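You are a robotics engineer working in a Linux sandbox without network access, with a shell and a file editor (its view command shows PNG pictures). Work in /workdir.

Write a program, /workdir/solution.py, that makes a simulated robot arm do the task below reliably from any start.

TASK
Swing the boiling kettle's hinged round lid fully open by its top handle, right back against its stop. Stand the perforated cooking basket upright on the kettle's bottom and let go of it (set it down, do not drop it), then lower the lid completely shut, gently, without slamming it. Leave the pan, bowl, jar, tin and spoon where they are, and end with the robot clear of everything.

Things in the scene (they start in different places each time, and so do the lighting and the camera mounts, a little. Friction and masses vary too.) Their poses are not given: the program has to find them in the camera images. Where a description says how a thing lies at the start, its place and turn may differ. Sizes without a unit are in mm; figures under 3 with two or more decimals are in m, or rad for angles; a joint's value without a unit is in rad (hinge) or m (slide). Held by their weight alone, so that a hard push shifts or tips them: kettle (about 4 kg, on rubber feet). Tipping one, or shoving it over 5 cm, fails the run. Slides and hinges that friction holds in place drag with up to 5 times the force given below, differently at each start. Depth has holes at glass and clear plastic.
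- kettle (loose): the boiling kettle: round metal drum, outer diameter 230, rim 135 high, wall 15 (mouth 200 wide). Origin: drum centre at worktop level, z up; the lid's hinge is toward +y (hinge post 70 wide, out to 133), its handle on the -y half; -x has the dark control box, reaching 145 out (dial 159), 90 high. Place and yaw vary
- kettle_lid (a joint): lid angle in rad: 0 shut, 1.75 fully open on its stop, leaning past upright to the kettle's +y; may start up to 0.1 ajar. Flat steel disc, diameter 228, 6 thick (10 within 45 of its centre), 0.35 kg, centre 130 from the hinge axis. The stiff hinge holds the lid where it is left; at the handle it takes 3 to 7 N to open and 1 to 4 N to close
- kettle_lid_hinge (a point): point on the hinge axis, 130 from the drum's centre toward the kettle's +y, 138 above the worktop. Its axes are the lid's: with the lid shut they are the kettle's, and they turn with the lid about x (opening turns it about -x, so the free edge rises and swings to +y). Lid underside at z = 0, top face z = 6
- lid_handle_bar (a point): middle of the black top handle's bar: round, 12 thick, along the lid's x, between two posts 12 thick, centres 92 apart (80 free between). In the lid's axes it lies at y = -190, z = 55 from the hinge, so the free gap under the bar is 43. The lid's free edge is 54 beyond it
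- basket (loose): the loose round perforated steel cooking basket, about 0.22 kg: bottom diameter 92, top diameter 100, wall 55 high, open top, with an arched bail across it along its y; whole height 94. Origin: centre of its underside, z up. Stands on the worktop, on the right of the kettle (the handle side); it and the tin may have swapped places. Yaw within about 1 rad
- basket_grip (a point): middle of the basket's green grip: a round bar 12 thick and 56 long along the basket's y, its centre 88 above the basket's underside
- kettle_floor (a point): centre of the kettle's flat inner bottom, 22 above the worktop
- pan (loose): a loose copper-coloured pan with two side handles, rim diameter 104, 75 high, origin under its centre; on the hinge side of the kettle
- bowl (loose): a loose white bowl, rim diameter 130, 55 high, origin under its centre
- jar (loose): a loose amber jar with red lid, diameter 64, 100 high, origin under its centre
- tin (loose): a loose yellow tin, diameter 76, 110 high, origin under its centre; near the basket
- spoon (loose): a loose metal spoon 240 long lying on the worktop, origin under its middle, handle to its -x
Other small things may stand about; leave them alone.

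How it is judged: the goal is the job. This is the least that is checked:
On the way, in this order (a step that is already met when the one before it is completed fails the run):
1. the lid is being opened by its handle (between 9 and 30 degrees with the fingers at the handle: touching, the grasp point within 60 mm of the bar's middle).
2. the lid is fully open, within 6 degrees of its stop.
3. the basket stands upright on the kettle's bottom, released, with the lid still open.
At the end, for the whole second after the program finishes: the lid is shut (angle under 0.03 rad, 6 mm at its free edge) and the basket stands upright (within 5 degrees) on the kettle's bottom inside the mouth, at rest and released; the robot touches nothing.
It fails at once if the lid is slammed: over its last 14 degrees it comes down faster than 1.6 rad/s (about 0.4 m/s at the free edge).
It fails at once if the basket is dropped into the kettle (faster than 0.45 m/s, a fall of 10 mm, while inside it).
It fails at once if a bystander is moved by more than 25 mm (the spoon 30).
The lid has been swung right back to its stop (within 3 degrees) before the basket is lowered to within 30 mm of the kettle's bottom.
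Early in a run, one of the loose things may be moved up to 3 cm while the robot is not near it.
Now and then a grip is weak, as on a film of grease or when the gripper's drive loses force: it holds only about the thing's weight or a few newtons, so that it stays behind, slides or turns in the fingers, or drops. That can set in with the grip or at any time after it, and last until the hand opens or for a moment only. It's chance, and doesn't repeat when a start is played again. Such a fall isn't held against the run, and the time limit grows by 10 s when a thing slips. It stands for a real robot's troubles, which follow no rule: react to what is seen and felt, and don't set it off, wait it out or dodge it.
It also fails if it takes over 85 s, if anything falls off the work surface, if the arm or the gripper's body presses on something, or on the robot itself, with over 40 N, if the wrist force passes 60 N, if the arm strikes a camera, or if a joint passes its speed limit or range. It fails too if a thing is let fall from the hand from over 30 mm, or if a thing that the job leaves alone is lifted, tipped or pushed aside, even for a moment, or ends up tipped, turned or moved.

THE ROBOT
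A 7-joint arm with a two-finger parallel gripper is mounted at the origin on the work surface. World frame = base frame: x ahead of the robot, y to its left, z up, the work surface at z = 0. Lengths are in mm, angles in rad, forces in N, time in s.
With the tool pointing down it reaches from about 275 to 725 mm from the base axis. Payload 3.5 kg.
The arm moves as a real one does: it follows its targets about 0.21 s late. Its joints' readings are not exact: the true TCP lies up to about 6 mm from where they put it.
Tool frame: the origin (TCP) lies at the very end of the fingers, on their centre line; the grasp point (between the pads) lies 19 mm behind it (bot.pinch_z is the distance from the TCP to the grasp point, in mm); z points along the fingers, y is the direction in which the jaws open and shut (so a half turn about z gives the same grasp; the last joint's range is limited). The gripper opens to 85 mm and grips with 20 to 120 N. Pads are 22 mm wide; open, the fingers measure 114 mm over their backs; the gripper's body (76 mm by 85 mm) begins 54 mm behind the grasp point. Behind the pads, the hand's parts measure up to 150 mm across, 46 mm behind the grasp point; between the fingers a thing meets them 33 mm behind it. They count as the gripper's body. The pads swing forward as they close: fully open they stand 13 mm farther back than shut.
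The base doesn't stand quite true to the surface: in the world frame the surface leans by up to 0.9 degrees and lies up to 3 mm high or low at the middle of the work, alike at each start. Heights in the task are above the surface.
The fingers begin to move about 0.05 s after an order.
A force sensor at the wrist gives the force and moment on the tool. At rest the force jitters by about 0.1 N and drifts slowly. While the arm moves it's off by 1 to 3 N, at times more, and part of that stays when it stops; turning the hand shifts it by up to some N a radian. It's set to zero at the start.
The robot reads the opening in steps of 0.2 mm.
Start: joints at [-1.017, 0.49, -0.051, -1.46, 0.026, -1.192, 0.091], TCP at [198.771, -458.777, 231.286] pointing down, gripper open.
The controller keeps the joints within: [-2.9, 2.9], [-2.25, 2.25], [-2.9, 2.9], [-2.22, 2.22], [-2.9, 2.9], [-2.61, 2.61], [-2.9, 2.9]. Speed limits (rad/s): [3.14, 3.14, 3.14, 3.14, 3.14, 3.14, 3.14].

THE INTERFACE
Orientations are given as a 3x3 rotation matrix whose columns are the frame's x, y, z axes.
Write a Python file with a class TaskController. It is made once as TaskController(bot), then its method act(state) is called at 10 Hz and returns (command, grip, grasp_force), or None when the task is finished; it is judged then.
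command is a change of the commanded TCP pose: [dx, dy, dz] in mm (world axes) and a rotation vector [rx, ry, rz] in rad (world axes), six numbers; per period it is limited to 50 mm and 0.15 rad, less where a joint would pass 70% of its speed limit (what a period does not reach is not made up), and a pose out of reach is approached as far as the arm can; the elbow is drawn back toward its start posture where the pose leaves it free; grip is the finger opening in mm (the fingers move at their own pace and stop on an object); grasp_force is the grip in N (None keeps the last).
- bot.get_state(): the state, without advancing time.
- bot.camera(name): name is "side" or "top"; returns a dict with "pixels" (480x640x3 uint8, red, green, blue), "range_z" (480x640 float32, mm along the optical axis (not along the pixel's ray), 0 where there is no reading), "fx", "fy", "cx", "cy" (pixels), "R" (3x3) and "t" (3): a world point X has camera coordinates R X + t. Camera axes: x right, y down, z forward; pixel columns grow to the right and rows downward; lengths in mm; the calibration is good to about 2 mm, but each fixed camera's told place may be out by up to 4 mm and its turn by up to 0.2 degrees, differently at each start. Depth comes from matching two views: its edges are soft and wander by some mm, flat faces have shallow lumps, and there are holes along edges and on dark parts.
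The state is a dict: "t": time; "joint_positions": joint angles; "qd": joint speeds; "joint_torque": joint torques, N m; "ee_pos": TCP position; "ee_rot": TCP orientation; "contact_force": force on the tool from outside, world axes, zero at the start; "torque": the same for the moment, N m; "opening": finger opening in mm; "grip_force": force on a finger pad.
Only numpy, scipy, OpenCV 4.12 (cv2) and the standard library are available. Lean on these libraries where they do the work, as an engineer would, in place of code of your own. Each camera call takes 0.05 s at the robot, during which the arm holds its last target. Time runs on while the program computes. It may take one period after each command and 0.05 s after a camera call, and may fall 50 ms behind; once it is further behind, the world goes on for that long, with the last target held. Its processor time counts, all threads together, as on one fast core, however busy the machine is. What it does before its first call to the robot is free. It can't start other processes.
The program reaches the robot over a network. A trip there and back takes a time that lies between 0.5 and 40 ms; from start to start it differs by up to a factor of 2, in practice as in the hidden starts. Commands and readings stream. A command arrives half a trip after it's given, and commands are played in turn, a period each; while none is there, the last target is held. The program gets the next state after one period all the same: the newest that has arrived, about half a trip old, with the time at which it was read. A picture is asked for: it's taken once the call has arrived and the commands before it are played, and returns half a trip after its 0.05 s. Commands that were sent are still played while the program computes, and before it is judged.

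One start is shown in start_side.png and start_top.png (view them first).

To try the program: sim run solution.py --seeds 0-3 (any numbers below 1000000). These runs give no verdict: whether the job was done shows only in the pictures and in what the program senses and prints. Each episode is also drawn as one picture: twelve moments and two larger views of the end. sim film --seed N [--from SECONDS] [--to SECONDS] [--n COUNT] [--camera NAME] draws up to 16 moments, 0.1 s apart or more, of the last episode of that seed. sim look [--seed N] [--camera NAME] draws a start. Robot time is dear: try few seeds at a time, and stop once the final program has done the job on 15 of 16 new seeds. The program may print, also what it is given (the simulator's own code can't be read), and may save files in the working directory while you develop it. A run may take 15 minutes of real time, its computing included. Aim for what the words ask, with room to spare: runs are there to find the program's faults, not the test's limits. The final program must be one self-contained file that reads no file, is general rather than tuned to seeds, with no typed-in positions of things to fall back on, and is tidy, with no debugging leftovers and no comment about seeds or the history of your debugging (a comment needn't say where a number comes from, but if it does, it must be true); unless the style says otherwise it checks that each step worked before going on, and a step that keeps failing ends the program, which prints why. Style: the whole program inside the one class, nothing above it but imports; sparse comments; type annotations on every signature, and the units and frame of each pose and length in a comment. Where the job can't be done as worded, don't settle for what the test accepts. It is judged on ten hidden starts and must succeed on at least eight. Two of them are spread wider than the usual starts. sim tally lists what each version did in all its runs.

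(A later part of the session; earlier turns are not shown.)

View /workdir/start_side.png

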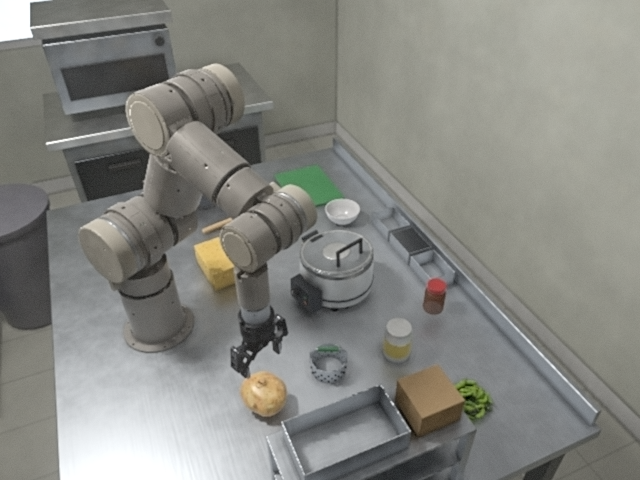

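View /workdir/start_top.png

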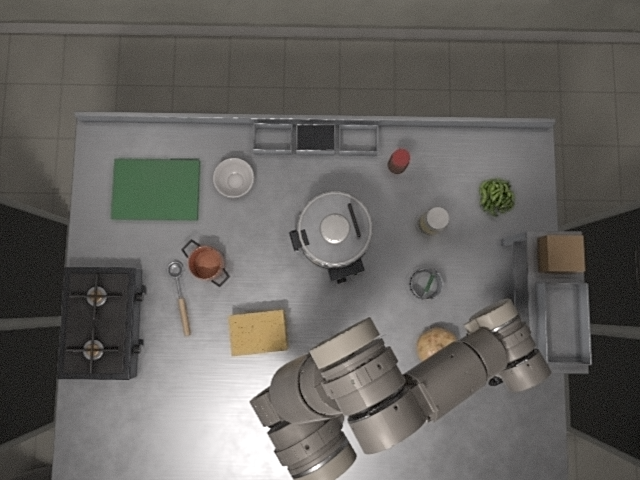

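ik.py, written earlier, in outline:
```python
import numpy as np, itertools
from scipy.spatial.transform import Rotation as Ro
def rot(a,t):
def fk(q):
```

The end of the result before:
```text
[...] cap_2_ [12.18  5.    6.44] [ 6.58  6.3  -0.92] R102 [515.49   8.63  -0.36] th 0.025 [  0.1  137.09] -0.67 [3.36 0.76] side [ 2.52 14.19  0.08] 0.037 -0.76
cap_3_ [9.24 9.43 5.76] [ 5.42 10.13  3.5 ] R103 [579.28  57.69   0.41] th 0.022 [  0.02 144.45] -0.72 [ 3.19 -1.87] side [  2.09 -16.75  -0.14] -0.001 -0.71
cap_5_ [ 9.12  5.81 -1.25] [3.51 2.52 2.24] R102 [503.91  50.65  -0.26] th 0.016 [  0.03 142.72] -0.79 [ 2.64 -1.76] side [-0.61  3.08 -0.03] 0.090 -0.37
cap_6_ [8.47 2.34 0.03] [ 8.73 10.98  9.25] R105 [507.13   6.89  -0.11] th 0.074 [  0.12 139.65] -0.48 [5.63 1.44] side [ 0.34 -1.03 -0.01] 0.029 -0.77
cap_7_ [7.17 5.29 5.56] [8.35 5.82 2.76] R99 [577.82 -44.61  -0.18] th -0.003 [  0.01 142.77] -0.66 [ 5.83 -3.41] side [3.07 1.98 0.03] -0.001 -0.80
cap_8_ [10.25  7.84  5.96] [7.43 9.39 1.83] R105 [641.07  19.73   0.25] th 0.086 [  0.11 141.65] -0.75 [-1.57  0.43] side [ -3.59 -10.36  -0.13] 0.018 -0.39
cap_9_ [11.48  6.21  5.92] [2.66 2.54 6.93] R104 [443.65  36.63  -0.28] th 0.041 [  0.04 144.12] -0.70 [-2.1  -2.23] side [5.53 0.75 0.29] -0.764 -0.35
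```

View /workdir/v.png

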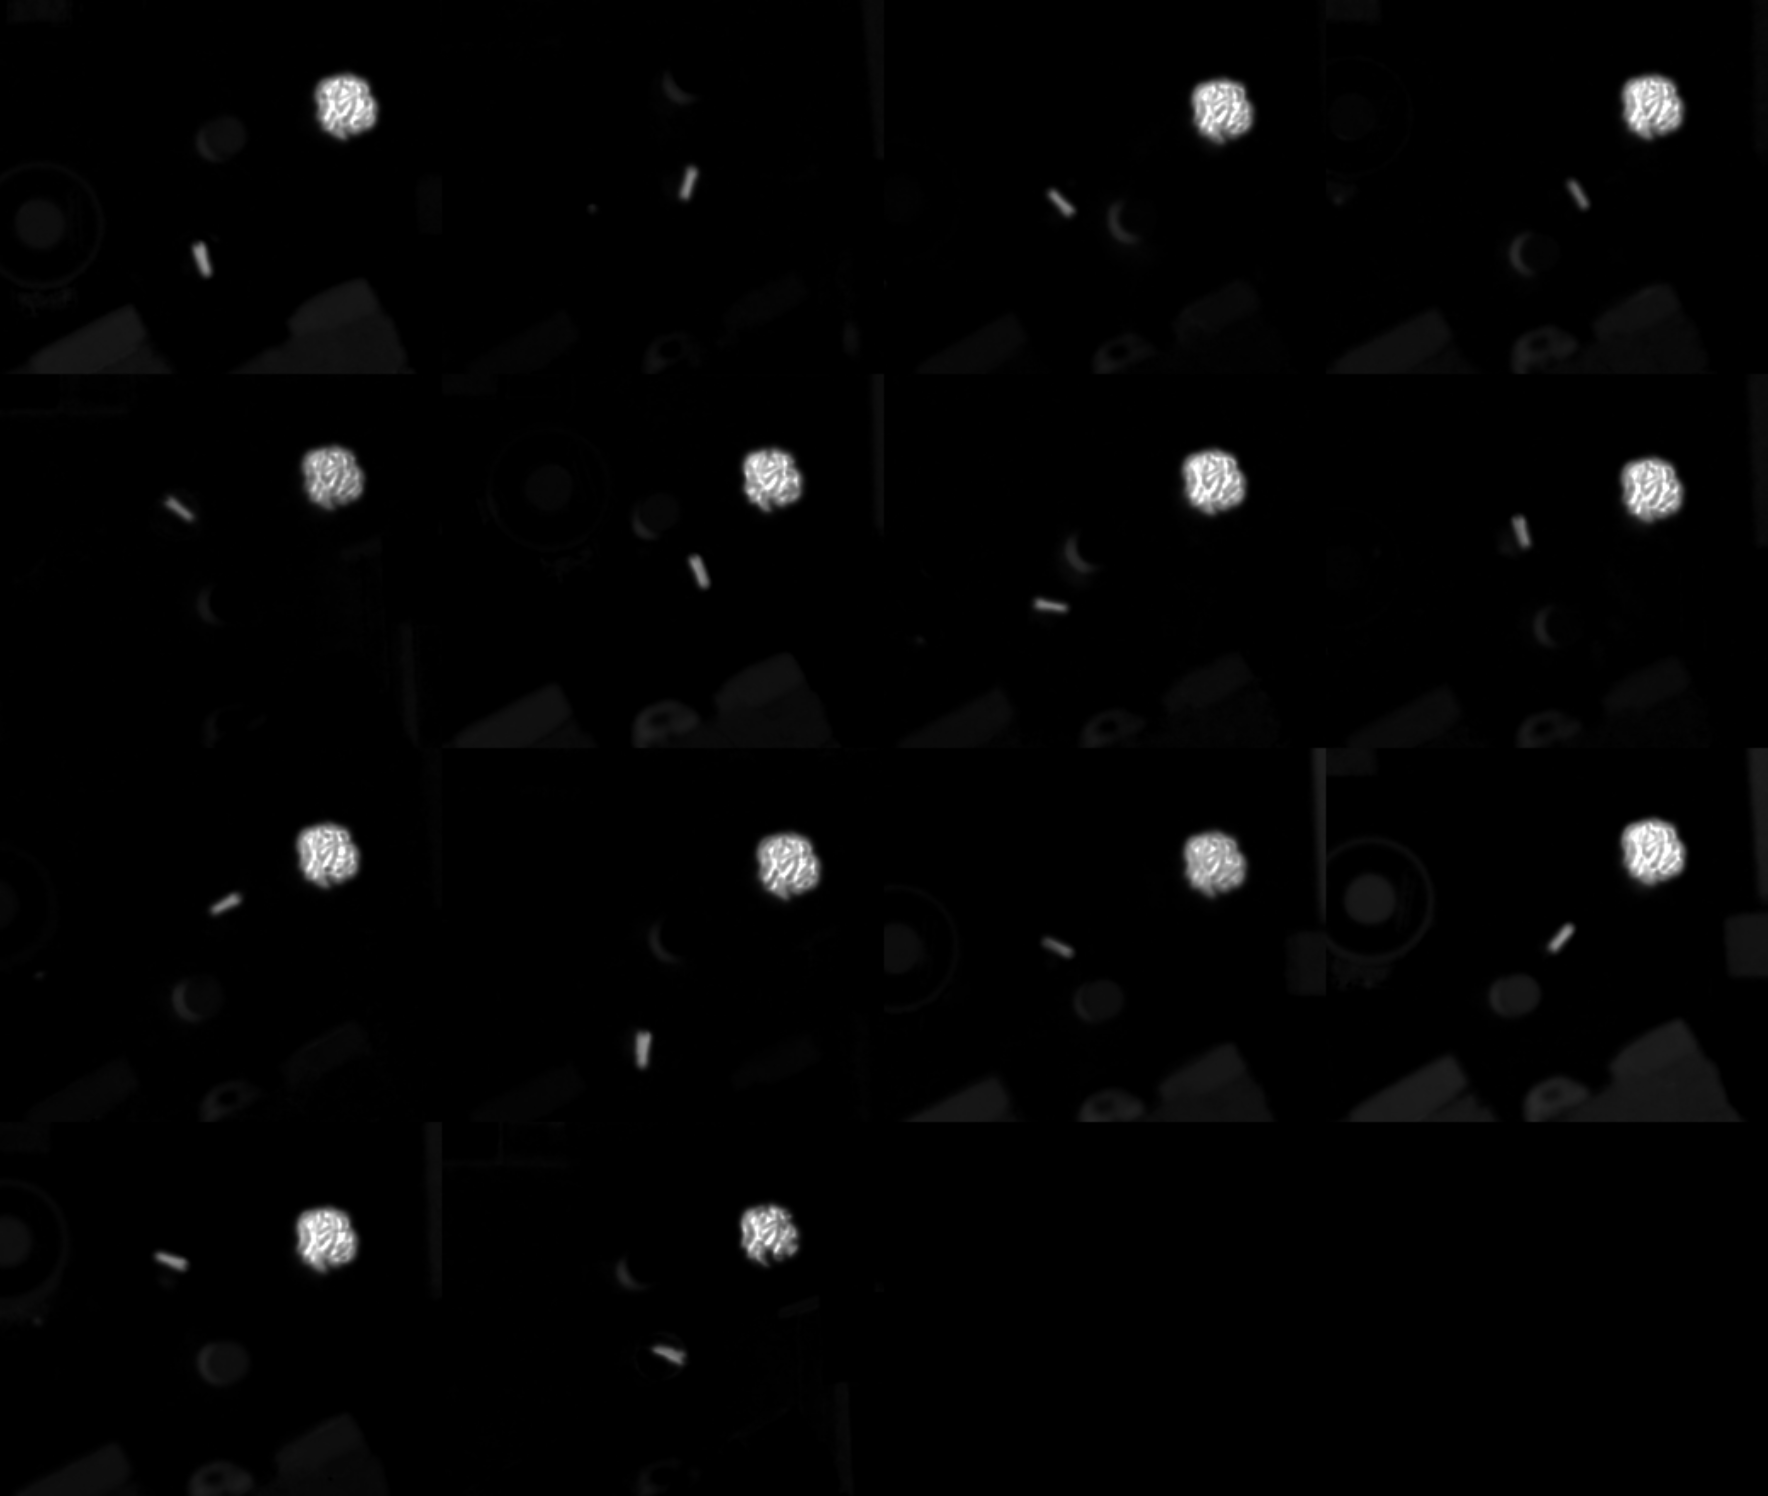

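```bash
cd /workdir; cat > per2.py <<'E'
exec(open('per.py').read().split('ims=[]')[0])
def green(c,w):
    rgb=cv2.GaussianBlur(c['rgb'],(0,0),.7);g=(rgb[...,1]-(rgb[...,0]+rgb[...,2])/2)/(rgb.mean(2)+10);g-=np.median(g[::4,::4])
    g2=(rgb[...,1]-rgb[...,0])/(rgb.mean(2)+10);g2-=np.median(g2[::4,::4])
    n,lab,st,ce=cv2.connectedComponentsWithStats(((g>.11)&(g2>.08)).astype(np.uint8));out=[]
    for i in range(1,n):
        if 15<st[i,4]<300:
            m=lab==i;m&=g>.45*g[m].max();r=c['rays'][m];z=88+w[2];P=c['eye']+r*((z-c['eye'][2])/r[:,2:]);ev,V=np.linalg.eigh(np.cov(P[:,:2].T));p=P.mean(0)
            h=c['xyz'][m][:,2]-w@[p[0]-500,p[1],1]
            if 200<p[0]<800 and -520<p[1]<200: out.append((p,np.sqrt(12*ev).round(),round(g[m].max(),2),np.nanpercentile(h,[50,90]).round() if np.isfinite(h).any() else None,np.isfinite(h).mean().round(2),np.arctan(V[1,1]/V[0,1]).round(2)))
    return out
for f in sorted(glob.glob('data/cap*')):
    d=pickle.load(open(f,'rb'));T=view(d['top']);S=view(d['side']);print(f)
    for c in(T,S):
        for o in green(c,plane(c)):print('   ',*o)
X=T['xyz'];
for y0 in range(-700,-400,50):
    print(y0,[int(np.nanmax(np.r_[0,X[(abs(X[...,1]-y0)<25)&(abs(X[...,0]-x0)<50)][:,2]])) for x0 in range(350,800,100)])
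ims=[]
for f in sorted(glob.glob('data/cap*'))[:8]:
    d=pickle.load(open(f,'rb'));S=view(d['side']);ims.append(cv2.resize(S['rgb'][200:350,260:460,::-1].astype(np.uint8),None,fx=2.4,fy=2.4,interpolation=cv2.INTER_CUBIC))
cv2.imwrite('v.png',np.vstack([np.hstack(ims[i:i+4]) for i in(0,4)]))
E
python3 per2.py
```

View /workdir/v.png

```text
data/cap_0_885.pkl
    [ 388.88 -309.42   95.42] [19. 52.] 0.23 [53. 62.] 0.96 0.3
    [ 384.32 -314.36   87.18] [20. 47.] 0.29 [69. 76.] 1.0 0.29
data/cap_10_5156.pkl
    [ 537.03 -412.05   92.07] [16. 54.] 0.22 [57. 68.] 0.96 -0.36
    [ 527.3  -408.41   86.23] [23. 52.] 0.26 [71. 79.] 0.98 -0.28
data/cap_11_5162.pkl
    [ 497.81 -268.39   94.42] [16. 51.] 0.21 [61. 70.] 1.0 0.74
    [ 506.81 -261.85   88.19] [16. 54.] 0.23 [69. 80.] 0.96 0.79
data/cap_12_5159.pkl
    [ 505.64 -433.76   86.55] [11. 44.] 0.16 [61. 68.] 1.0 0.54
    [ 502.82 -434.31   97.85] [15. 50.] 0.23 [74. 81.] 1.0 0.56
data/cap_13_6644.pkl
    [ 621.69 -284.22   93.49] [13. 49.] 0.18 [54. 62.] 0.94 0.91
    [ 613.9  -286.13   88.93] [19. 48.] 0.25 [69. 77.] 0.96 0.85
data/cap_14_6647.pkl
    [ 499.82 -434.02   89.38] [17. 54.] 0.22 [47. 60.] 0.89 0.38
    [ 500.3  -435.62   85.62] [22. 55.] 0.28 [63. 78.] 0.98 0.45
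data/cap_1_881.pkl
    [ 450.99 -263.55   92.17] [13. 53.] 0.21 [57. 64.] 0.93 1.41
    [ 441.08 -276.39   99.76] [20. 53.] 0.23 [67. 76.] 0.87 1.34
data/cap_2_883.pkl
    [ 596.26 -324.94   94.44] [17. 49.] 0.19 [59. 67.] 0.88 0.26
    [ 594.42 -322.08   87.08] [19. 46.] 0.26 [70. 77.] 0.94 0.32
data/cap_3_882.pkl
    [ 581.94 -367.95   93.76] [17. 51.] 0.22 [59. 67.] 0.88 -1.1
    [ 581.15 -384.48   91.5 ] [22. 50.] 0.3 [70. 77.] 0.86 -1.09
data/cap_5_3671.pkl
    [ 334.33 -308.07   86.75] [22. 55.] 0.24 [48. 69.] 0.95 -0.08
    [ 325.29 -308.26   90.24] [25. 51.] 0.33 [70. 78.] 0.97 -0.09
data/cap_6_3669.pkl
    [ 513.98 -296.93   88.03] [ 8. 21.] 0.14 [60. 62.] 1.0 0.98
    [ 519.1  -286.48   97.25] [15. 53.] 0.28 [70. 78.] 0.96 1.13
data/cap_7_3668.pkl
    [ 512.47 -391.58   93.56] [14. 51.] 0.21 [55. 63.] 1.0 -0.76
    [ 514.51 -394.08   90.76] [21. 48.] 0.27 [72. 81.] 0.92 -0.71
data/cap_8_3672.pkl
    [ 625.2  -285.64   93.96] [17. 50.] 0.22 [55. 64.] 0.8 1.25
    [ 624.67 -286.88   89.83] [16. 54.] 0.24 [72. 79.] 0.79 1.22
data/cap_9_5165.pkl
    [ 451.36 -377.29   93.92] [18. 49.] 0.21 [57. 64.] 0.89 1.2
    [ 443.84 -378.52   94.93] [16. 53.] 0.29 [63. 72.] 0.99 1.25
-700 [238, 296, 293, 10, 11]
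-650 [265, 294, 294, 36, 29]
-600 [266, 229, 226, 47, 42]
-550 [208, 10, 11, 39, 37]
-500 [497, 10, 9, 14, 14]
-450 [627, 48, 13, 12, 16]
```

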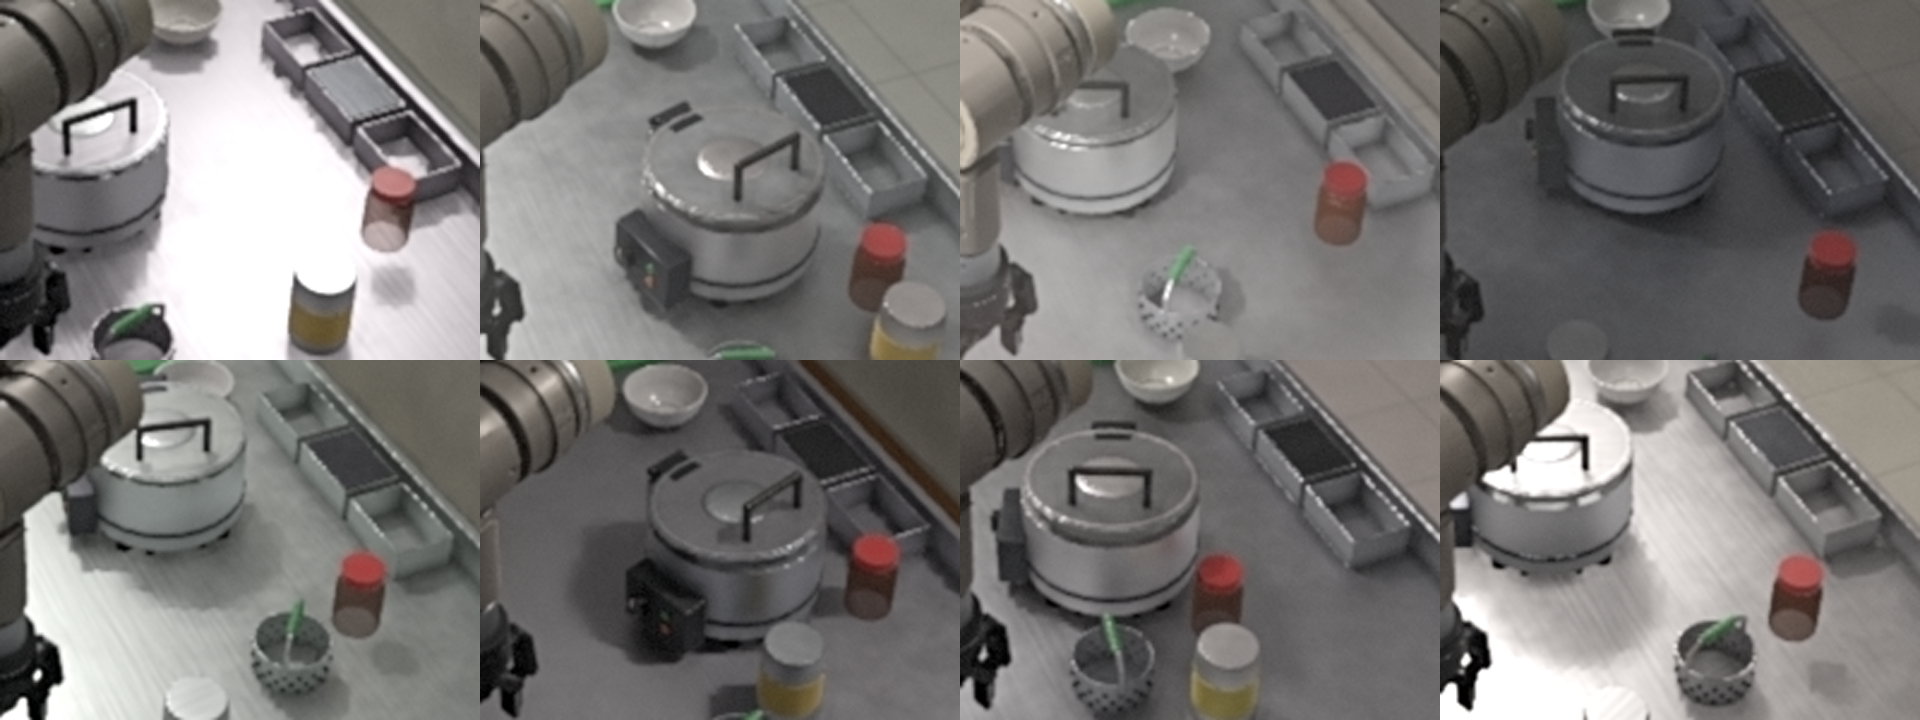

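```bash
cd /workdir; cat > solution.py <<'E'
import itertools
from typing import Any, Generator, Optional

import cv2
import numpy as np
from scipy import ndimage, optimize
from scipy.spatial.transform import Rotation, Slerp


class TaskController:
    """Opens the kettle's lid, stands the basket inside and shuts the lid again.

    Lengths are in mm, angles in rad, forces in N. A pose is the grasp point (mm, world frame)
    and the tool's rotation matrix (world frame). Each step is a generator of arm commands.
    """

    Steps = Generator[np.ndarray, None, Any]
    Pose = tuple[np.ndarray, np.ndarray]
    View = dict[str, Any]

    PERIOD = 0.1  # s
    TRIES = 4
    UP = np.array([0.0, 0.0, 1.0])

    SHOULDER = np.array([0.0, 0.0, 345.0])  # mm, world frame
    UPPER_ARM, FOREARM, HAND = 417.0, 331.0, 342.0  # mm; the hand runs from wrist to grasp point
    REACH = 705.0  # mm, shoulder to wrist with the elbow still well bent

    HINGE = np.array([0.0, 130.0, 138.0])  # mm, kettle frame
    BAR = np.array([0.0, -190.0, 55.0])  # mm, lid frame
    STOP = 1.75  # rad
    FLOOR, RIM, GRIP_HEIGHT = 22.0, 135.0, 88.0  # mm above the worktop
    OVER_LID = 430.0  # mm, world z at which the hand passes over the open lid

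    def __init__(self, bot: Any) -> None:
        self.bot = bot
        self.state: dict[str, Any] = {}
        self.job = self._job()
        self.pos, self.rot = np.zeros(3), np.eye(3)  # commanded pose
        self.jaws, self.squeeze = 36.0, 40.0  # mm, N
        self.table = np.zeros(3)  # worktop in the world frame: z (mm) = table . (x, y, 1)
        self.kettle = np.zeros(3)  # x, y (mm, world frame) and yaw
        self.angle = 0.0  # the lid's
        self.shift = np.zeros(3)  # mm, world frame: handle as felt minus handle as seen
        self.attitudes = np.zeros((2, 2))  # hand's (pitch, lean) on the shut and the open lid
        self.idle: list[tuple[np.ndarray, np.ndarray]] = []  # (rotation, force) with a free hand
        self.drift = np.zeros(3)  # N, tool frame: the force sensor's offset that turns with it
        self.zero = np.zeros(3)  # N, world frame: the rest of its offset

    def act(self, state: dict[str, Any]) -> Optional[tuple[np.ndarray, float, float]]:
        self.state = state
        try:
            command = next(self.job, None)
        except RuntimeError as error:
            print(f"Stopped at {state['t']:.1f} s: {error}")
            return None
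        return None if command is None else (command, self.jaws, self.squeeze)

    # The job

    def _job(self) -> Steps:
        self.pos, self.rot = self._grasp_point(), self.state["ee_rot"].copy()
        top, side = self._look("top"), self._look("side")
        self.table = (top["table"] + side["table"]) / 2
        self._find_kettle(top)
        self._plan_attitudes()
        yield from self._open_lid()
        yield from self._load_basket()
        yield from self._shut_lid()
        self._say("done")

    def _open_lid(self) -> Steps:
        hover = self._handle_pose(self.angle, 90.0)
        yield from self._travel((self.pos + 70.0 * self.UP, self.rot), hover)
        self._find_kettle(self._look("top"))
        self._plan_attitudes()
        for _ in range(self.TRIES):
            if (yield from self._take_handle()) and (yield from self._swing(self.STOP)):
                yield from self._leave_handle(self._vantage())
                seen = self._lid_angle(self._look("top"), self._look("side"))
                self._say(f"lid seen at {seen:.2f} rad")
                if seen > self.STOP - 0.12:
                    return
                self.angle = seen
            else:
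                yield from self._recover_lid()
        raise RuntimeError("the lid would not open to its stop")

    def _load_basket(self) -> Steps:
        for attempt in range(self.TRIES + 1):
            grip, along = self._find_basket(self._look("top"), self._look("side"))
            if self._in_kettle(grip):
                return
            if attempt == self.TRIES:
                break
            if (yield from self._pick_basket(grip, along)):
                yield from self._place_basket()
            yield from self._return_to_vantage()
        raise RuntimeError("the basket could not be stood in the kettle")

    def _shut_lid(self) -> Steps:
        for _ in range(self.TRIES):
            if (yield from self._take_handle()) and (yield from self._swing(0.0)):
                yield from self._leave_handle(self._handle_pose(0.0, 120.0))
                seen = self._lid_angle(self._look("top"), self._look("side"))
                self._say(f"lid seen at {seen:.2f} rad")
                if seen < 0.07:
                    return
                self.angle = seen
            else:
                yield from self._recover_lid()
        raise RuntimeError("the lid would not shut")

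    def _say(self, text: str) -> None:
        print(f"{self.state['t']:5.1f} s  {text}")

    # The lid

    def _take_handle(self) -> Steps:
        self.jaws, self.squeeze = 34.0, 40.0
        yield from self._travel(self._handle_pose(self.angle, 45.0))
        yield from self._tare()
        target, rot = self._handle_pose(self.angle)
        if (yield from self._probe(target, 45.0, 6.0)):
            self._say("the fingers met something short of the handle")
            return False
        yield from self._wait(0.2)
        for step in range(16):
            self.jaws = max(self.jaws - 2.5, 0.0) if step < 11 else 0.0
            self.shift += rot[:, 1] * self._give(self._force() @ rot[:, 1])
            yield self._command(*self._handle_pose(self.angle))
        return self._holding()

    def _swing(self, goal: float) -> Steps:
        """Carries the handle round the hinge until the lid is felt to stop near `goal`."""
        sign = 1.0 if goal > 0.0 else -1.0
        speed, drags = 0.0, []  # rad/s, N
        while True:
            axis = self._lid_frame(self.angle)[1][:, 0]
            radial = self._grasp_point() - self.shift - self._lid_frame(self.angle)[0]
            radial = self._unit(radial - axis * (radial @ axis))
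            tangent = sign * np.cross(radial, axis)
            force = self._force()
            drag = -force @ tangent
            left = sign * (goal - self.angle)
            if not self._holding():
                self._say("the handle slipped out of the fingers")
                return False
            usual = np.median(drags[-12:-2]) if len(drags) > 8 else 20.0
            if drag > 35.0 or (left < 0.12 and drag > usual + 5.0) or left < -0.09:
                break
            drags.append(drag)
            self.shift += radial * self._give(force @ radial) + axis * self._give(force @ axis)
            speed = min(speed + 0.06, 0.5, max(0.07, 1.5 * (left - 0.02)))
            self.angle += sign * speed * self.PERIOD
            yield self._command(*self._handle_pose(self.angle))
        self._say(f"lid stopped at {self.angle:.3f} rad, force {drag:.1f} N (usual {usual:.1f})")
        self.angle -= sign * speed * 0.3
        yield self._command(*self._handle_pose(self.angle))
        yield from self._wait(0.2)
        return left < 0.12

    def _leave_handle(self, *onward: Pose) -> Steps:
        self.jaws = 30.0
        yield from self._wait(0.4)
        yield from self._travel((self.pos - 55.0 * self.rot[:, 2], self.rot), speed=150.0)
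        yield from self._travel(*onward)

    def _recover_lid(self) -> Steps:
        yield from self._leave_handle((self.pos - 90.0 * self.rot[:, 2], self.rot))
        self.angle = self._lid_angle(self._look("top"), self._look("side"))
        self._say(f"lid found at {self.angle:.2f} rad")

    def _kettle_point(self, local: Any) -> np.ndarray:
        """World position (mm) of a point given in the kettle frame (mm)."""
        x, y, yaw = self.kettle
        return np.array([x, y, self.table @ (x, y, 1.0)]) + self._turn("z", yaw) @ local

    def _lid_frame(self, angle: float) -> Pose:
        """Hinge point (mm) and the lid's axes, world frame."""
        return self._kettle_point(self.HINGE), self._turn("xz", (-angle, self.kettle[2]))

    def _handle_pose(self, angle: float, back: float = 0.0) -> Pose:
        """Pose that holds the bar at this lid angle, drawn `back` mm along the fingers."""
        shut, opened = self.attitudes
        pitch, lean = shut + (opened - shut) * np.clip(angle / self.STOP, 0.0, 1.0)
        hinge, lid = self._lid_frame(angle)
        rot = lid @ self._turn("yx", (-lean, pitch)) @ np.diag([1.0, -1.0, -1.0])
        clear_of_post = np.array([12.0 * self.attitudes[:, 1].max(), 0.0, 0.0])  # mm, lid frame
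        return hinge + lid @ (self.BAR + clear_of_post) + self.shift - back * rot[:, 2], rot

    def _plan_attitudes(self) -> None:
        """Picks the hand's pitch (toward the lid's free edge) and lean (along the bar, toward
        the base) at both ends of the swing, so that the arm is neither stretched nor folded."""
        pitches, leans = np.radians(np.arange(15, 66, 5)), np.radians(np.arange(-10, 46, 7.5))
        plans = np.array(list(itertools.product(pitches, leans, pitches[5:], leans)))
        shut, opened = plans[:, :2], plans[:, 2:]
        cost = (((shut - (0.7, 0.2)) ** 2).sum(1) + ((opened - (0.85, 0.2)) ** 2).sum(1)
                + ((opened - shut) ** 2).sum(1))
        for share, back in ((0, 90), (0, 0), (0.25, 0), (0.5, 0), (0.75, 0), (1, 0), (1, 50)):
            pitch, lean = (shut + (opened - shut) * share).T
            hinge, lid = self._lid_frame(share * self.STOP)
            behind = np.c_[-np.sin(lean), -np.cos(lean) * np.sin(pitch),
                           np.cos(lean) * np.cos(pitch)] @ lid.T
            arm = hinge + lid @ self.BAR + (self.HAND + back) * behind - self.SHOULDER
            span = np.linalg.norm(arm, axis=1)
            cosine = (span ** 2 + self.FOREARM ** 2 - self.UPPER_ARM ** 2) / (2 * span * self.FOREARM)
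            slope = np.arcsin(arm[:, 2] / span) - np.arccos(np.clip(cosine, -1.0, 1.0))
            bearing = np.arctan2(arm[:, 1], arm[:, 0])
            forearm = np.c_[np.cos(slope) * np.cos(bearing), np.cos(slope) * np.sin(bearing),
                            np.sin(slope)]
            bend = np.arccos(np.clip(-(forearm * behind).sum(1), -1.0, 1.0))
            cost += ((span - np.clip(span, 420.0, self.REACH)) / 30.0) ** 2
            cost += ((bend - np.clip(bend, 0.7, 2.25)) / 0.2) ** 2
        self.attitudes = plans[cost.argmin()].reshape(2, 2)

    # The basket

    def _pick_basket(self, grip: np.ndarray, along: np.ndarray) -> Steps:
        """Grips the bar at `grip` (mm, world frame), which runs `along`, and lifts the basket."""
        self.jaws, self.squeeze = 44.0, 40.0
        lifted = np.r_[grip[:2], self._carry_point()[2]]
        lean = max(self._lean_to_reach(lifted), self._lean_to_reach(self._carry_point()))
        rot = self._hand_down(grip, lean, along)
        past_lid = self._over_lid(20.0)
        above = lifted + 30.0 * self.UP
        yield from self._travel(past_lid, self._upright(above, along),
                                (grip - 50.0 * rot[:, 2], rot))
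        yield from self._tare()
        if (yield from self._probe(grip + 2.0 * rot[:, 2], 50.0, 4.0)):
            self._say("the fingers met something short of the basket's grip")
            return False
        yield from self._wait(0.2)
        while self.jaws > 6.0:
            self.jaws -= 4.0
            yield from self._wait(self.PERIOD)
        self.jaws = 0.0
        yield from self._wait(0.4)
        return self._holding()

    def _place_basket(self) -> Steps:
        over = self._carry_point()
        turn = np.arctan2(over[1], over[0]) - np.arctan2(self.pos[1], self.pos[0])
        rot = self._turn("z", turn) @ self.rot
        seat = self._kettle_point((0.0, 0.0, self.FLOOR + self.GRIP_HEIGHT))
        yield from self._travel((np.r_[self.pos[:2], over[2] + 15.0], self.rot), (over, rot),
                                speed=220.0, carrying=True)
        if self._holding():
            yield from self._travel((seat + 22.0 * self.UP, rot), speed=150.0, carrying=True)
        if self._holding():
            yield from self._tare(free=False)
            landed = yield from self._probe(seat - 18.0 * self.UP, 12.0, 3.0)
            self._say(f"basket set down {self._grasp_point()[2] - seat[2]:+.1f} mm, {landed}")
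            yield from self._wait(0.2)
            for self.jaws in (13.0, 15.0, 18.0, 24.0, 36.0, 36.0):
                yield from self._wait(self.PERIOD)
        else:
            self._say("the basket slipped out of the fingers")

    def _return_to_vantage(self) -> Steps:
        self.jaws = 36.0
        risen = np.r_[self.pos[:2], max(self.pos[2], 230.0)]
        yield from self._travel((risen, self.rot), self._over_lid(20.0), self._vantage())

    def _carry_point(self) -> np.ndarray:
        """Grasp point (mm, world frame) with the basket hanging just over the kettle's mouth."""
        return self._kettle_point((0.0, 0.0, self.RIM + self.GRIP_HEIGHT + 32.0))

    def _in_kettle(self, point: np.ndarray) -> bool:
        return bool(np.linalg.norm(point[:2] - self.kettle[:2]) < 70.0)

    def _vantage(self) -> Pose:
        """Pose behind the open lid that leaves the cameras a view of kettle and basket."""
        return self._over_lid(265.0)

    def _over_lid(self, y: float) -> Pose:
        """Pose above the top of the open lid, at `y` (mm, kettle frame)."""
        point = self._kettle_point((-60.0, y, self.OVER_LID))
        return self._upright(point, self._lid_frame(0.0)[1][:, 0])

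    def _upright(self, point: np.ndarray, along: np.ndarray) -> Pose:
        return point, self._hand_down(point, self._lean_to_reach(point), along)

    def _lean_to_reach(self, point: np.ndarray) -> float:
        """Least lean toward the base that brings `point` (mm, world frame) within reach."""
        leans = np.arange(0.0, 0.9, 0.02)
        span = np.hypot(np.hypot(*point[:2]) - self.HAND * np.sin(leans),
                        point[2] + self.HAND * np.cos(leans) - self.SHOULDER[2])
        return float(leans[np.maximum(span, self.REACH).argmin()])

    def _hand_down(self, point: np.ndarray, lean: float, along: np.ndarray) -> np.ndarray:
        """Tool rotation (world frame) at `point` with the jaws square to the direction `along`."""
        outward = self._unit(np.r_[point[:2], 0.0])
        z = np.sin(lean) * outward - np.cos(lean) * self.UP
        y = self._unit(np.cross(z, along if along @ outward > 0.0 else -along))
        return np.column_stack([np.cross(y, z), y, z])

    # Motion and touch

    def _command(self, pos: np.ndarray, rot: np.ndarray) -> np.ndarray:
        """The TCP's step (mm and rad, world axes) from the commanded pose to this one."""
        step = pos - self.pos + self.bot.pinch_z * (rot[:, 2] - self.rot[:, 2])
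        turn = Rotation.from_matrix(rot @ self.rot.T).as_rotvec()
        self.pos, self.rot = pos.copy(), rot.copy()
        return np.r_[step, turn]

    def _wait(self, seconds: float) -> Steps:
        for _ in range(round(seconds / self.PERIOD)):
            yield np.zeros(6)

    def _travel(self, *poses: Pose, speed: float = 300.0, carrying: bool = False) -> Steps:
        """Moves through the poses at `speed` (mm/s) with rounded corners and comes to rest."""
        points = np.array([self.pos] + [pos for pos, _ in poses])
        turns = Rotation.from_matrix([self.rot] + [rot for _, rot in poses])
        spans = np.maximum(np.linalg.norm(np.diff(points, axis=0), axis=1) / speed,
                           (turns[1:] * turns[:-1].inv()).magnitude() / 1.0)
        knots = np.r_[0.0, np.cumsum(np.maximum(spans, 0.01))]
        times = np.clip(np.arange(-3, np.ceil(knots[-1] / self.PERIOD) + 4) * self.PERIOD,
                        0.0, knots[-1])
        path = np.column_stack([np.interp(times, knots, axis) for axis in points.T])
        smooth = np.lib.stride_tricks.sliding_window_view(np.c_[path, times], 4, axis=0).mean(2)
        for *pos, time in smooth[1:]:
            if carrying and not self._holding():
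                return
            if np.linalg.norm(self._force()) > 30.0:
                raise RuntimeError("the hand ran into something")
            if not carrying:
                self.idle.append((self.state["ee_rot"], self.state["contact_force"]))
            yield self._command(np.array(pos), Slerp(knots, turns)(min(time, knots[-1])).as_matrix())
        yield from self._settle()

    def _settle(self) -> Steps:
        """Waits for the arm to stop, and takes up its real pose if it is off its command."""
        for step in range(12):
            before = self.state["ee_pos"]
            yield np.zeros(6)
            if step >= 2 and np.linalg.norm(self.state["ee_pos"] - before) < 1.0:
                break
        if np.linalg.norm(self._grasp_point() - self.pos) > 3.5:
            self.pos, self.rot = self._grasp_point(), self.state["ee_rot"].copy()

    def _probe(self, target: np.ndarray, speed: float, limit: float) -> Steps:
        """Moves straight to `target` (mm, world frame) at `speed` (mm/s); True if a force of
        `limit` stopped it on the way."""
        start, rot = self.pos, self.rot
        heading = self._unit(target - start)
        count = int(np.linalg.norm(target - start) / (speed * self.PERIOD)) + 1
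        for step in range(1, count + 3):
            if -self._force() @ heading > limit:
                lead = (self.pos - self._grasp_point()) @ heading
                yield self._command(self.pos - heading * max(lead - 1.0, 0.0), rot)
                return True
            yield self._command(start + (target - start) * min(step / count, 1.0), rot)
        return False

    def _tare(self, free: bool = True) -> Steps:
        """Zeroes the force here; with a free hand, also refits how its offset turns with it."""
        if free:
            model = np.vstack([np.c_[rot, np.eye(3)] for rot, _ in self.idle] + [0.3 * np.eye(6)])
            forces = np.concatenate([force for _, force in self.idle] + [np.zeros(6)])
            self.drift = np.linalg.lstsq(model, forces, rcond=None)[0][:3]
        readings = []
        for _ in range(2):
            yield np.zeros(6)
            readings.append(self.state["contact_force"] - self.state["ee_rot"] @ self.drift)
        self.zero = np.mean(readings, axis=0)

    def _force(self) -> np.ndarray:
        """Outside force on the hand (N, world frame)."""
        return self.state["contact_force"] - self.state["ee_rot"] @ self.drift - self.zero

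    def _give(self, force: float) -> float:
        """How far (mm) the hand yields to a force in one period."""
        return float(np.clip(0.04 * (force - np.clip(force, -1.5, 1.5)), -1.2, 1.2))

    def _grasp_point(self) -> np.ndarray:
        """Measured grasp point (mm, world frame)."""
        return self.state["ee_pos"] - self.bot.pinch_z * self.state["ee_rot"][:, 2]

    def _holding(self) -> bool:
        return bool(6.0 < self.state["opening"] < 22.0)

    # Vision

    def _look(self, camera: str) -> View:
        """Averaged pictures, with each pixel's ray and point (mm, world frame). The points are
        lifted so that the worktop as this camera sees it lies on the known worktop."""
        frames = [self.bot.camera(camera) for _ in range(3)]
        view = dict(frames[0])
        depths = np.stack([frame["range_z"] for frame in frames])
        count = (depths > 0).sum(0)
        depth = np.where(count > 0, depths.sum(0) / np.maximum(count, 1), np.nan)
        rows, cols = np.indices(depth.shape)
        rays = np.dstack([(cols - view["cx"]) / view["fx"], (rows - view["cy"]) / view["fy"],
                          np.ones(depth.shape)]) @ view["R"]
        eye = -view["t"] @ view["R"]
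        points = eye + rays * depth[..., None]
        flat = points[::4, ::4].reshape(-1, 3)
        flat = flat[(abs(flat[:, 0] - 490) < 290) & (abs(flat[:, 1]) < 480) & (abs(flat[:, 2]) < 25)]
        terms, near = np.c_[flat[:, :2], np.ones(len(flat))], np.ones(len(flat), bool)
        for tolerance in (12.0, 8.0, 7.0):
            table = np.linalg.lstsq(terms[near], flat[near, 2], rcond=None)[0]
            near = abs(terms @ table - flat[:, 2]) < tolerance
        height = points[..., 2] - points[..., :2] @ table[:2] - table[2]
        rgb = np.mean([frame["pixels"] for frame in frames], axis=0, dtype=np.float32)
        view.update(eye=eye, rays=rays, xy=points[..., :2], height=height, table=table, rgb=rgb)
        return view

    def _sample(self, view: View, image: np.ndarray, points: np.ndarray) -> np.ndarray:
        """Image values at points given as world x, y and height above the worktop (mm)."""
        world = points + self.UP * (points[..., :2] @ view["table"][:2] + view["table"][2])[..., None]
        x, y, z = np.moveaxis(world @ view["R"].T + view["t"], -1, 0)
        return ndimage.map_coordinates(
            image, [y / z * view["fy"] + view["cy"], x / z * view["fx"] + view["cx"]], order=1)

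    def _at_height(self, view: View, rays: np.ndarray, height: float) -> np.ndarray:
        """World x, y (mm) at which the rays pass `height` (mm) above the worktop."""
        normal = np.r_[-view["table"][:2], 1.0]
        depth = (height + view["table"][2] - view["eye"] @ normal) / (rays @ normal)
        return view["eye"][:2] + rays[..., :2] * depth[..., None]

    def _dark_lines(self, view: View) -> np.ndarray:
        brightness = np.log(view["rgb"].mean(2) + 8.0)
        lines = cv2.morphologyEx(brightness, cv2.MORPH_BLACKHAT, np.ones((9, 9), np.uint8))
        return cv2.GaussianBlur(lines, (0, 0), 1.0)

    def _bar_points(self, kettle: np.ndarray, angle: float) -> np.ndarray:
        """Points along the handle's bar: world x, y and height above the worktop (mm)."""
        bar = self.BAR + np.outer(np.linspace(-48.0, 48.0, 17), (1.0, 0.0, 0.0))
        local = self.HINGE + bar @ self._turn("x", -angle).T
        return local @ self._turn("z", kettle[2]).T + np.r_[kettle[:2], 0.0]

    def _find_kettle(self, top: View) -> None:
        """Finds the nearly shut kettle by its wide top, then fits its dark handle."""
        level = ((abs(top["height"] - 160.0) < 40.0) & (abs(top["xy"][..., 1]) < 450.0)
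                 & (top["xy"][..., 0] > 200.0)).astype(np.uint8)
        level = cv2.morphologyEx(level, cv2.MORPH_CLOSE, np.ones((5, 5), np.uint8))
        radius = cv2.distanceTransform(level, cv2.DIST_L2, 5)
        pixel = np.unravel_index(radius.argmax(), radius.shape)
        if radius[pixel] * (top["eye"][2] - self.RIM) / top["fx"] < 70.0:
            raise RuntimeError("the kettle is not to be seen")
        centre = self._at_height(top, top["rays"][pixel], self.RIM + 12.0)
        lines = self._dark_lines(top)
        turned = np.array([self._bar_points(np.r_[centre, yaw], 0.05)
                           for yaw in np.arange(-1.3, 1.31, 0.05)])
        moves = np.array(list(itertools.product(range(-16, 17, 4), range(-16, 17, 4), [0])))
        scores = self._sample(top, lines, turned[:, None] + moves[:, None]).mean(2)
        turn, move = np.unravel_index(scores.argmax(), scores.shape)
        self.kettle = np.r_[centre + moves[move, :2], -1.3 + 0.05 * turn]
        self.angle = float(np.clip(self._lid_slope(top), 0.0, 0.12))
        fit = optimize.minimize(
            lambda kettle: -self._sample(top, lines, self._bar_points(kettle, self.angle)).mean(),
            self.kettle, method="Nelder-Mead",
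            options={"initial_simplex": self.kettle + np.r_[np.zeros((1, 3)), np.diag([3, 3, 0.05])],
                     "xatol": 0.05, "maxfev": 150})
        if -fit.fun < 0.2:
            raise RuntimeError("the lid's handle is not to be seen")
        self.kettle = fit.x
        self._say(f"kettle at {self.kettle.round(2)}, lid at {self.angle:.2f} rad")

    def _lid_slope(self, *views: View) -> float:
        """The angle about the hinge at which most depth points lie within the lid's outline."""
        angles = []
        for view in views:
            points = np.dstack([view["xy"] - self.kettle[:2], view["height"]]).reshape(-1, 3)
            points = points[np.hypot(points[:, 0], points[:, 1]) < 220.0]
            x, y, z = (points @ self._turn("z", self.kettle[2]) - self.HINGE).T
            reach = np.hypot(y, z)
            on_disc = (np.hypot(x, reach - 130.0) < 98.0) & (reach > 90.0)
            eye = (view["eye"] - self._kettle_point(self.HINGE)) @ self._turn("z", self.kettle[2])
            angle = np.arctan2(z, -y)[on_disc]
            sees_top = angle < np.arctan2(eye[2], -eye[1])
            angles.append(angle - 6.0 * sees_top / reach[on_disc])
        found = np.concatenate(angles)
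        counts, edges = np.histogram(found, np.arange(-0.15, self.STOP + 0.2, 0.02))
        peak = edges[ndimage.gaussian_filter1d(counts.astype(float), 2.0).argmax()]
        near = found[abs(found - peak) < 0.1]
        if len(near) < 150:
            raise RuntimeError("the lid is not to be seen")
        return float(np.median(near))

    def _lid_angle(self, top: View, side: View) -> float:
        """The lid's angle from depth, sharpened by the handle in the top picture when raised."""
        rough = self._lid_slope(top, side)
        if rough < 0.4:
            return self._lid_slope(top)
        angles = rough + np.arange(-0.14, 0.141, 0.007)
        bars = np.array([self._bar_points(self.kettle, angle) for angle in angles])
        scores = self._sample(top, self._dark_lines(top), bars).mean(1)
        self._say(f"   rough {rough:.3f} fine {angles[scores.argmax()]:.3f} {scores.max():.2f}")
        return float(angles[scores.argmax()]) if scores.max() > 0.3 else rough

    def _green_bars(self, view: View) -> list[np.ndarray]:
        """Pixel masks of the small green things, the most strongly green first."""
        rgb = cv2.GaussianBlur(view["rgb"], (0, 0), 0.7)
        rgb = rgb / rgb[abs(view["height"]) < 8.0][::20].mean(0)
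        red, green, blue = np.moveaxis(rgb, -1, 0)
        chroma = np.minimum(green - (red + blue) / 2, 1.3 * (green - red)) / (rgb.mean(2) + 0.08)
        _, labels, stats, _ = cv2.connectedComponentsWithStats((chroma > 0.06).astype(np.uint8))
        masks = [labels == i for i in np.flatnonzero(abs(stats[:, cv2.CC_STAT_AREA] - 210) < 185)]
        masks = [mask & (chroma > 0.4 * chroma[mask].max()) for mask in masks]
        return sorted(masks, key=lambda mask: -chroma[mask].sum())

    def _find_basket(self, top: View, side: View) -> tuple[np.ndarray, np.ndarray]:
        """Middle (mm) and direction of the standing basket's grip, world frame."""
        for mask in self._green_bars(top):
            inside = self._in_kettle(self._at_height(top, top["rays"][mask], self.RIM).mean(0))
            height = self.GRIP_HEIGHT + self.FLOOR * inside
            xy = self._at_height(top, top["rays"][mask], height)
            spread, axes = np.linalg.eigh(np.cov(xy.T))
            width, length = np.sqrt(12.0 * np.abs(spread))
            middle = xy.mean(0)
            seen = np.percentile(np.nan_to_num(top["height"][mask]), 85)
            self._say(f"   green {middle.round()} {width:.0f} x {length:.0f} h {seen:.0f}")
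            if 35.0 < length < 75.0 and width < 30.0 and 250.0 < np.hypot(*middle) < 850.0 and seen > 35:
                return np.r_[middle, height + self.table @ np.r_[middle, 1.0]], np.r_[axes[:, 1], 0.0]
        raise RuntimeError("no standing basket is to be seen")

    @staticmethod
    def _turn(axes: str, angles: Any) -> np.ndarray:
        return Rotation.from_euler(axes, angles).as_matrix()

    @staticmethod
    def _unit(vector: np.ndarray) -> np.ndarray:
        return vector / np.linalg.norm(vector)
E
cat > wrap.txt <<'E'

_Base = TaskController
class TaskController(_Base):
    def __init__(s, bot):
        super().__init__(bot); s._log=[]; s._views=[]; s._msg=[]
    def _say(s, t):
        s._msg.append((s.state['t'],t)); super()._say(t)
    def _look(s, c):
        v=super()._look(c); s._views.append((s.state['t'],c,{k:v[k] for k in v if k not in('rays','pixels','range_z')},s.kettle.copy())); return v
    def act(s, st):
        r=super().act(st)
        g=s.job; names=[]
        while g is not None and g.gi_frame is not None: names.append(g.gi_code.co_name); g=g.gi_yieldfrom
        s._log.append(dict(st,pos=s.pos,F=s._force(),angle=s.angle,shift=s.shift.copy(),jaws=s.jaws,ph=names[2:],kettle=s.kettle,g=s._grasp_point(),table=s.table,att=s.attitudes))
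        if r is None:
            import pickle
            n='/workdir/logs/k%d_%d.pkl'%tuple(s._log[0]['kettle'][:2].round()); print('log',n, s.attitudes.ravel().round(2))
            pickle.dump((s._log,s._views,s._msg),open(n,'wb'))
        return r
E
mkdir -p logs; cat > run.sh <<'E'
cd /workdir; cat solution.py wrap.txt > dev.py; sim run dev.py --seeds $1
E
cat > plantest.py <<'E'
import numpy as np,itertools,time
from solution import TaskController as T
from ik import *
c=T(None)
for x,y,yaw in itertools.product([420,540,660],[-190,90],[-.55,0,.55]):
    c.kettle=np.array([x,y,yaw]);t=time.time();c._plan_attitudes();t=time.time()-t
    W=[]
    for th,b in[(0,90),(0,0),(.5,0),(1,0),(1.4,0),(1.75,0),(1.75,50)]:
        p,R=c._handle_pose(th,b);W.append(p-342*R[:,2])
    print(x,y,yaw,np.degrees(c.attitudes).ravel().round(),np.linalg.norm(np.array(W)-c.SHOULDER,axis=1).round(),W[1].round(),round(t,3))
E
python3 plantest.py
```

```text
420 -190 -0.55 [50. 12. 55. 12.] [504. 469. 462. 523. 600. 674. 706.] [ 194. -422.  408.] 0.009
420 -190 0 [45. 12. 45. 12.] [656. 604. 522. 468. 463. 489. 517.] [ 349. -486.  429.] 0.008
420 -190 0.55 [ 30.  12.  65. -10.] [707. 651. 576. 493. 435. 405. 440.] [ 478. -421.  482.] 0.008
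420 90 -0.55 [ 25. -10.  65.  42.] [462. 420. 463. 556. 633. 689. 714.] [ 372. -118.  498.] 0.015
420 90 0 [50. 12. 55. 12.] [457. 420. 426. 507. 597. 679. 713.] [ 349. -226.  408.] 0.009
420 90 0.55 [45. 12. 45. 12.] [609. 558. 486. 455. 470. 509. 540.] [ 514. -200.  429.] 0.008
540 -190 -0.55 [50. 20. 50. 35.] [500. 490. 481. 543. 618. 683. 700.] [ 286. -394.  400.] 0.008
540 -190 0 [40. 12. 45. 12.] [709. 668. 601. 561. 559. 580. 602.] [ 469. -465.  449.] 0.009
540 -190 0.55 [20. 20. 45. -2.] [717. 679. 592. 498. 439. 418. 439.] [ 533. -394.  495.] 0.009
540 90 -0.55 [35.  5. 65. 42.] [437. 425. 491. 606. 699. 768. 788.] [ 389. -117.  472.] 0.009
540 90 0 [45. 20. 50. 28.] [493. 478. 478. 543. 618. 686. 708.] [ 429. -197.  420.] 0.008
540 90 0.55 [40. 12. 45. 12.] [701. 657. 584. 535. 527. 546. 568.] [ 623. -181.  449.] 0.008
660 -190 -0.55 [50. 20. 65. 42.] [566. 570. 560. 609. 669. 723. 728.] [ 408. -395.  400.] 0.009
660 -190 0 [45. 28. 45. 20.] [709. 691. 636. 607. 613. 640. 652.] [ 508. -465.  408.] 0.009
660 -190 0.55 [15. 35. 40.  5.] [721. 706. 625. 534. 479. 462. 469.] [ 568. -402.  464.] 0.008
660 90 -0.55 [65.  5. 65. 42.] [489. 498. 522. 653. 771. 857. 872.] [ 449. -213.  337.] 0.009
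660 90 0 [50. 20. 60. 35.] [601. 594. 572. 603. 653. 704. 713.] [ 550. -216.  400.] 0.009
660 90 0.55 [35. 28. 40. 20.] [707. 686. 616. 563. 549. 564. 573.] [ 653. -189.  441.] 0.008
```

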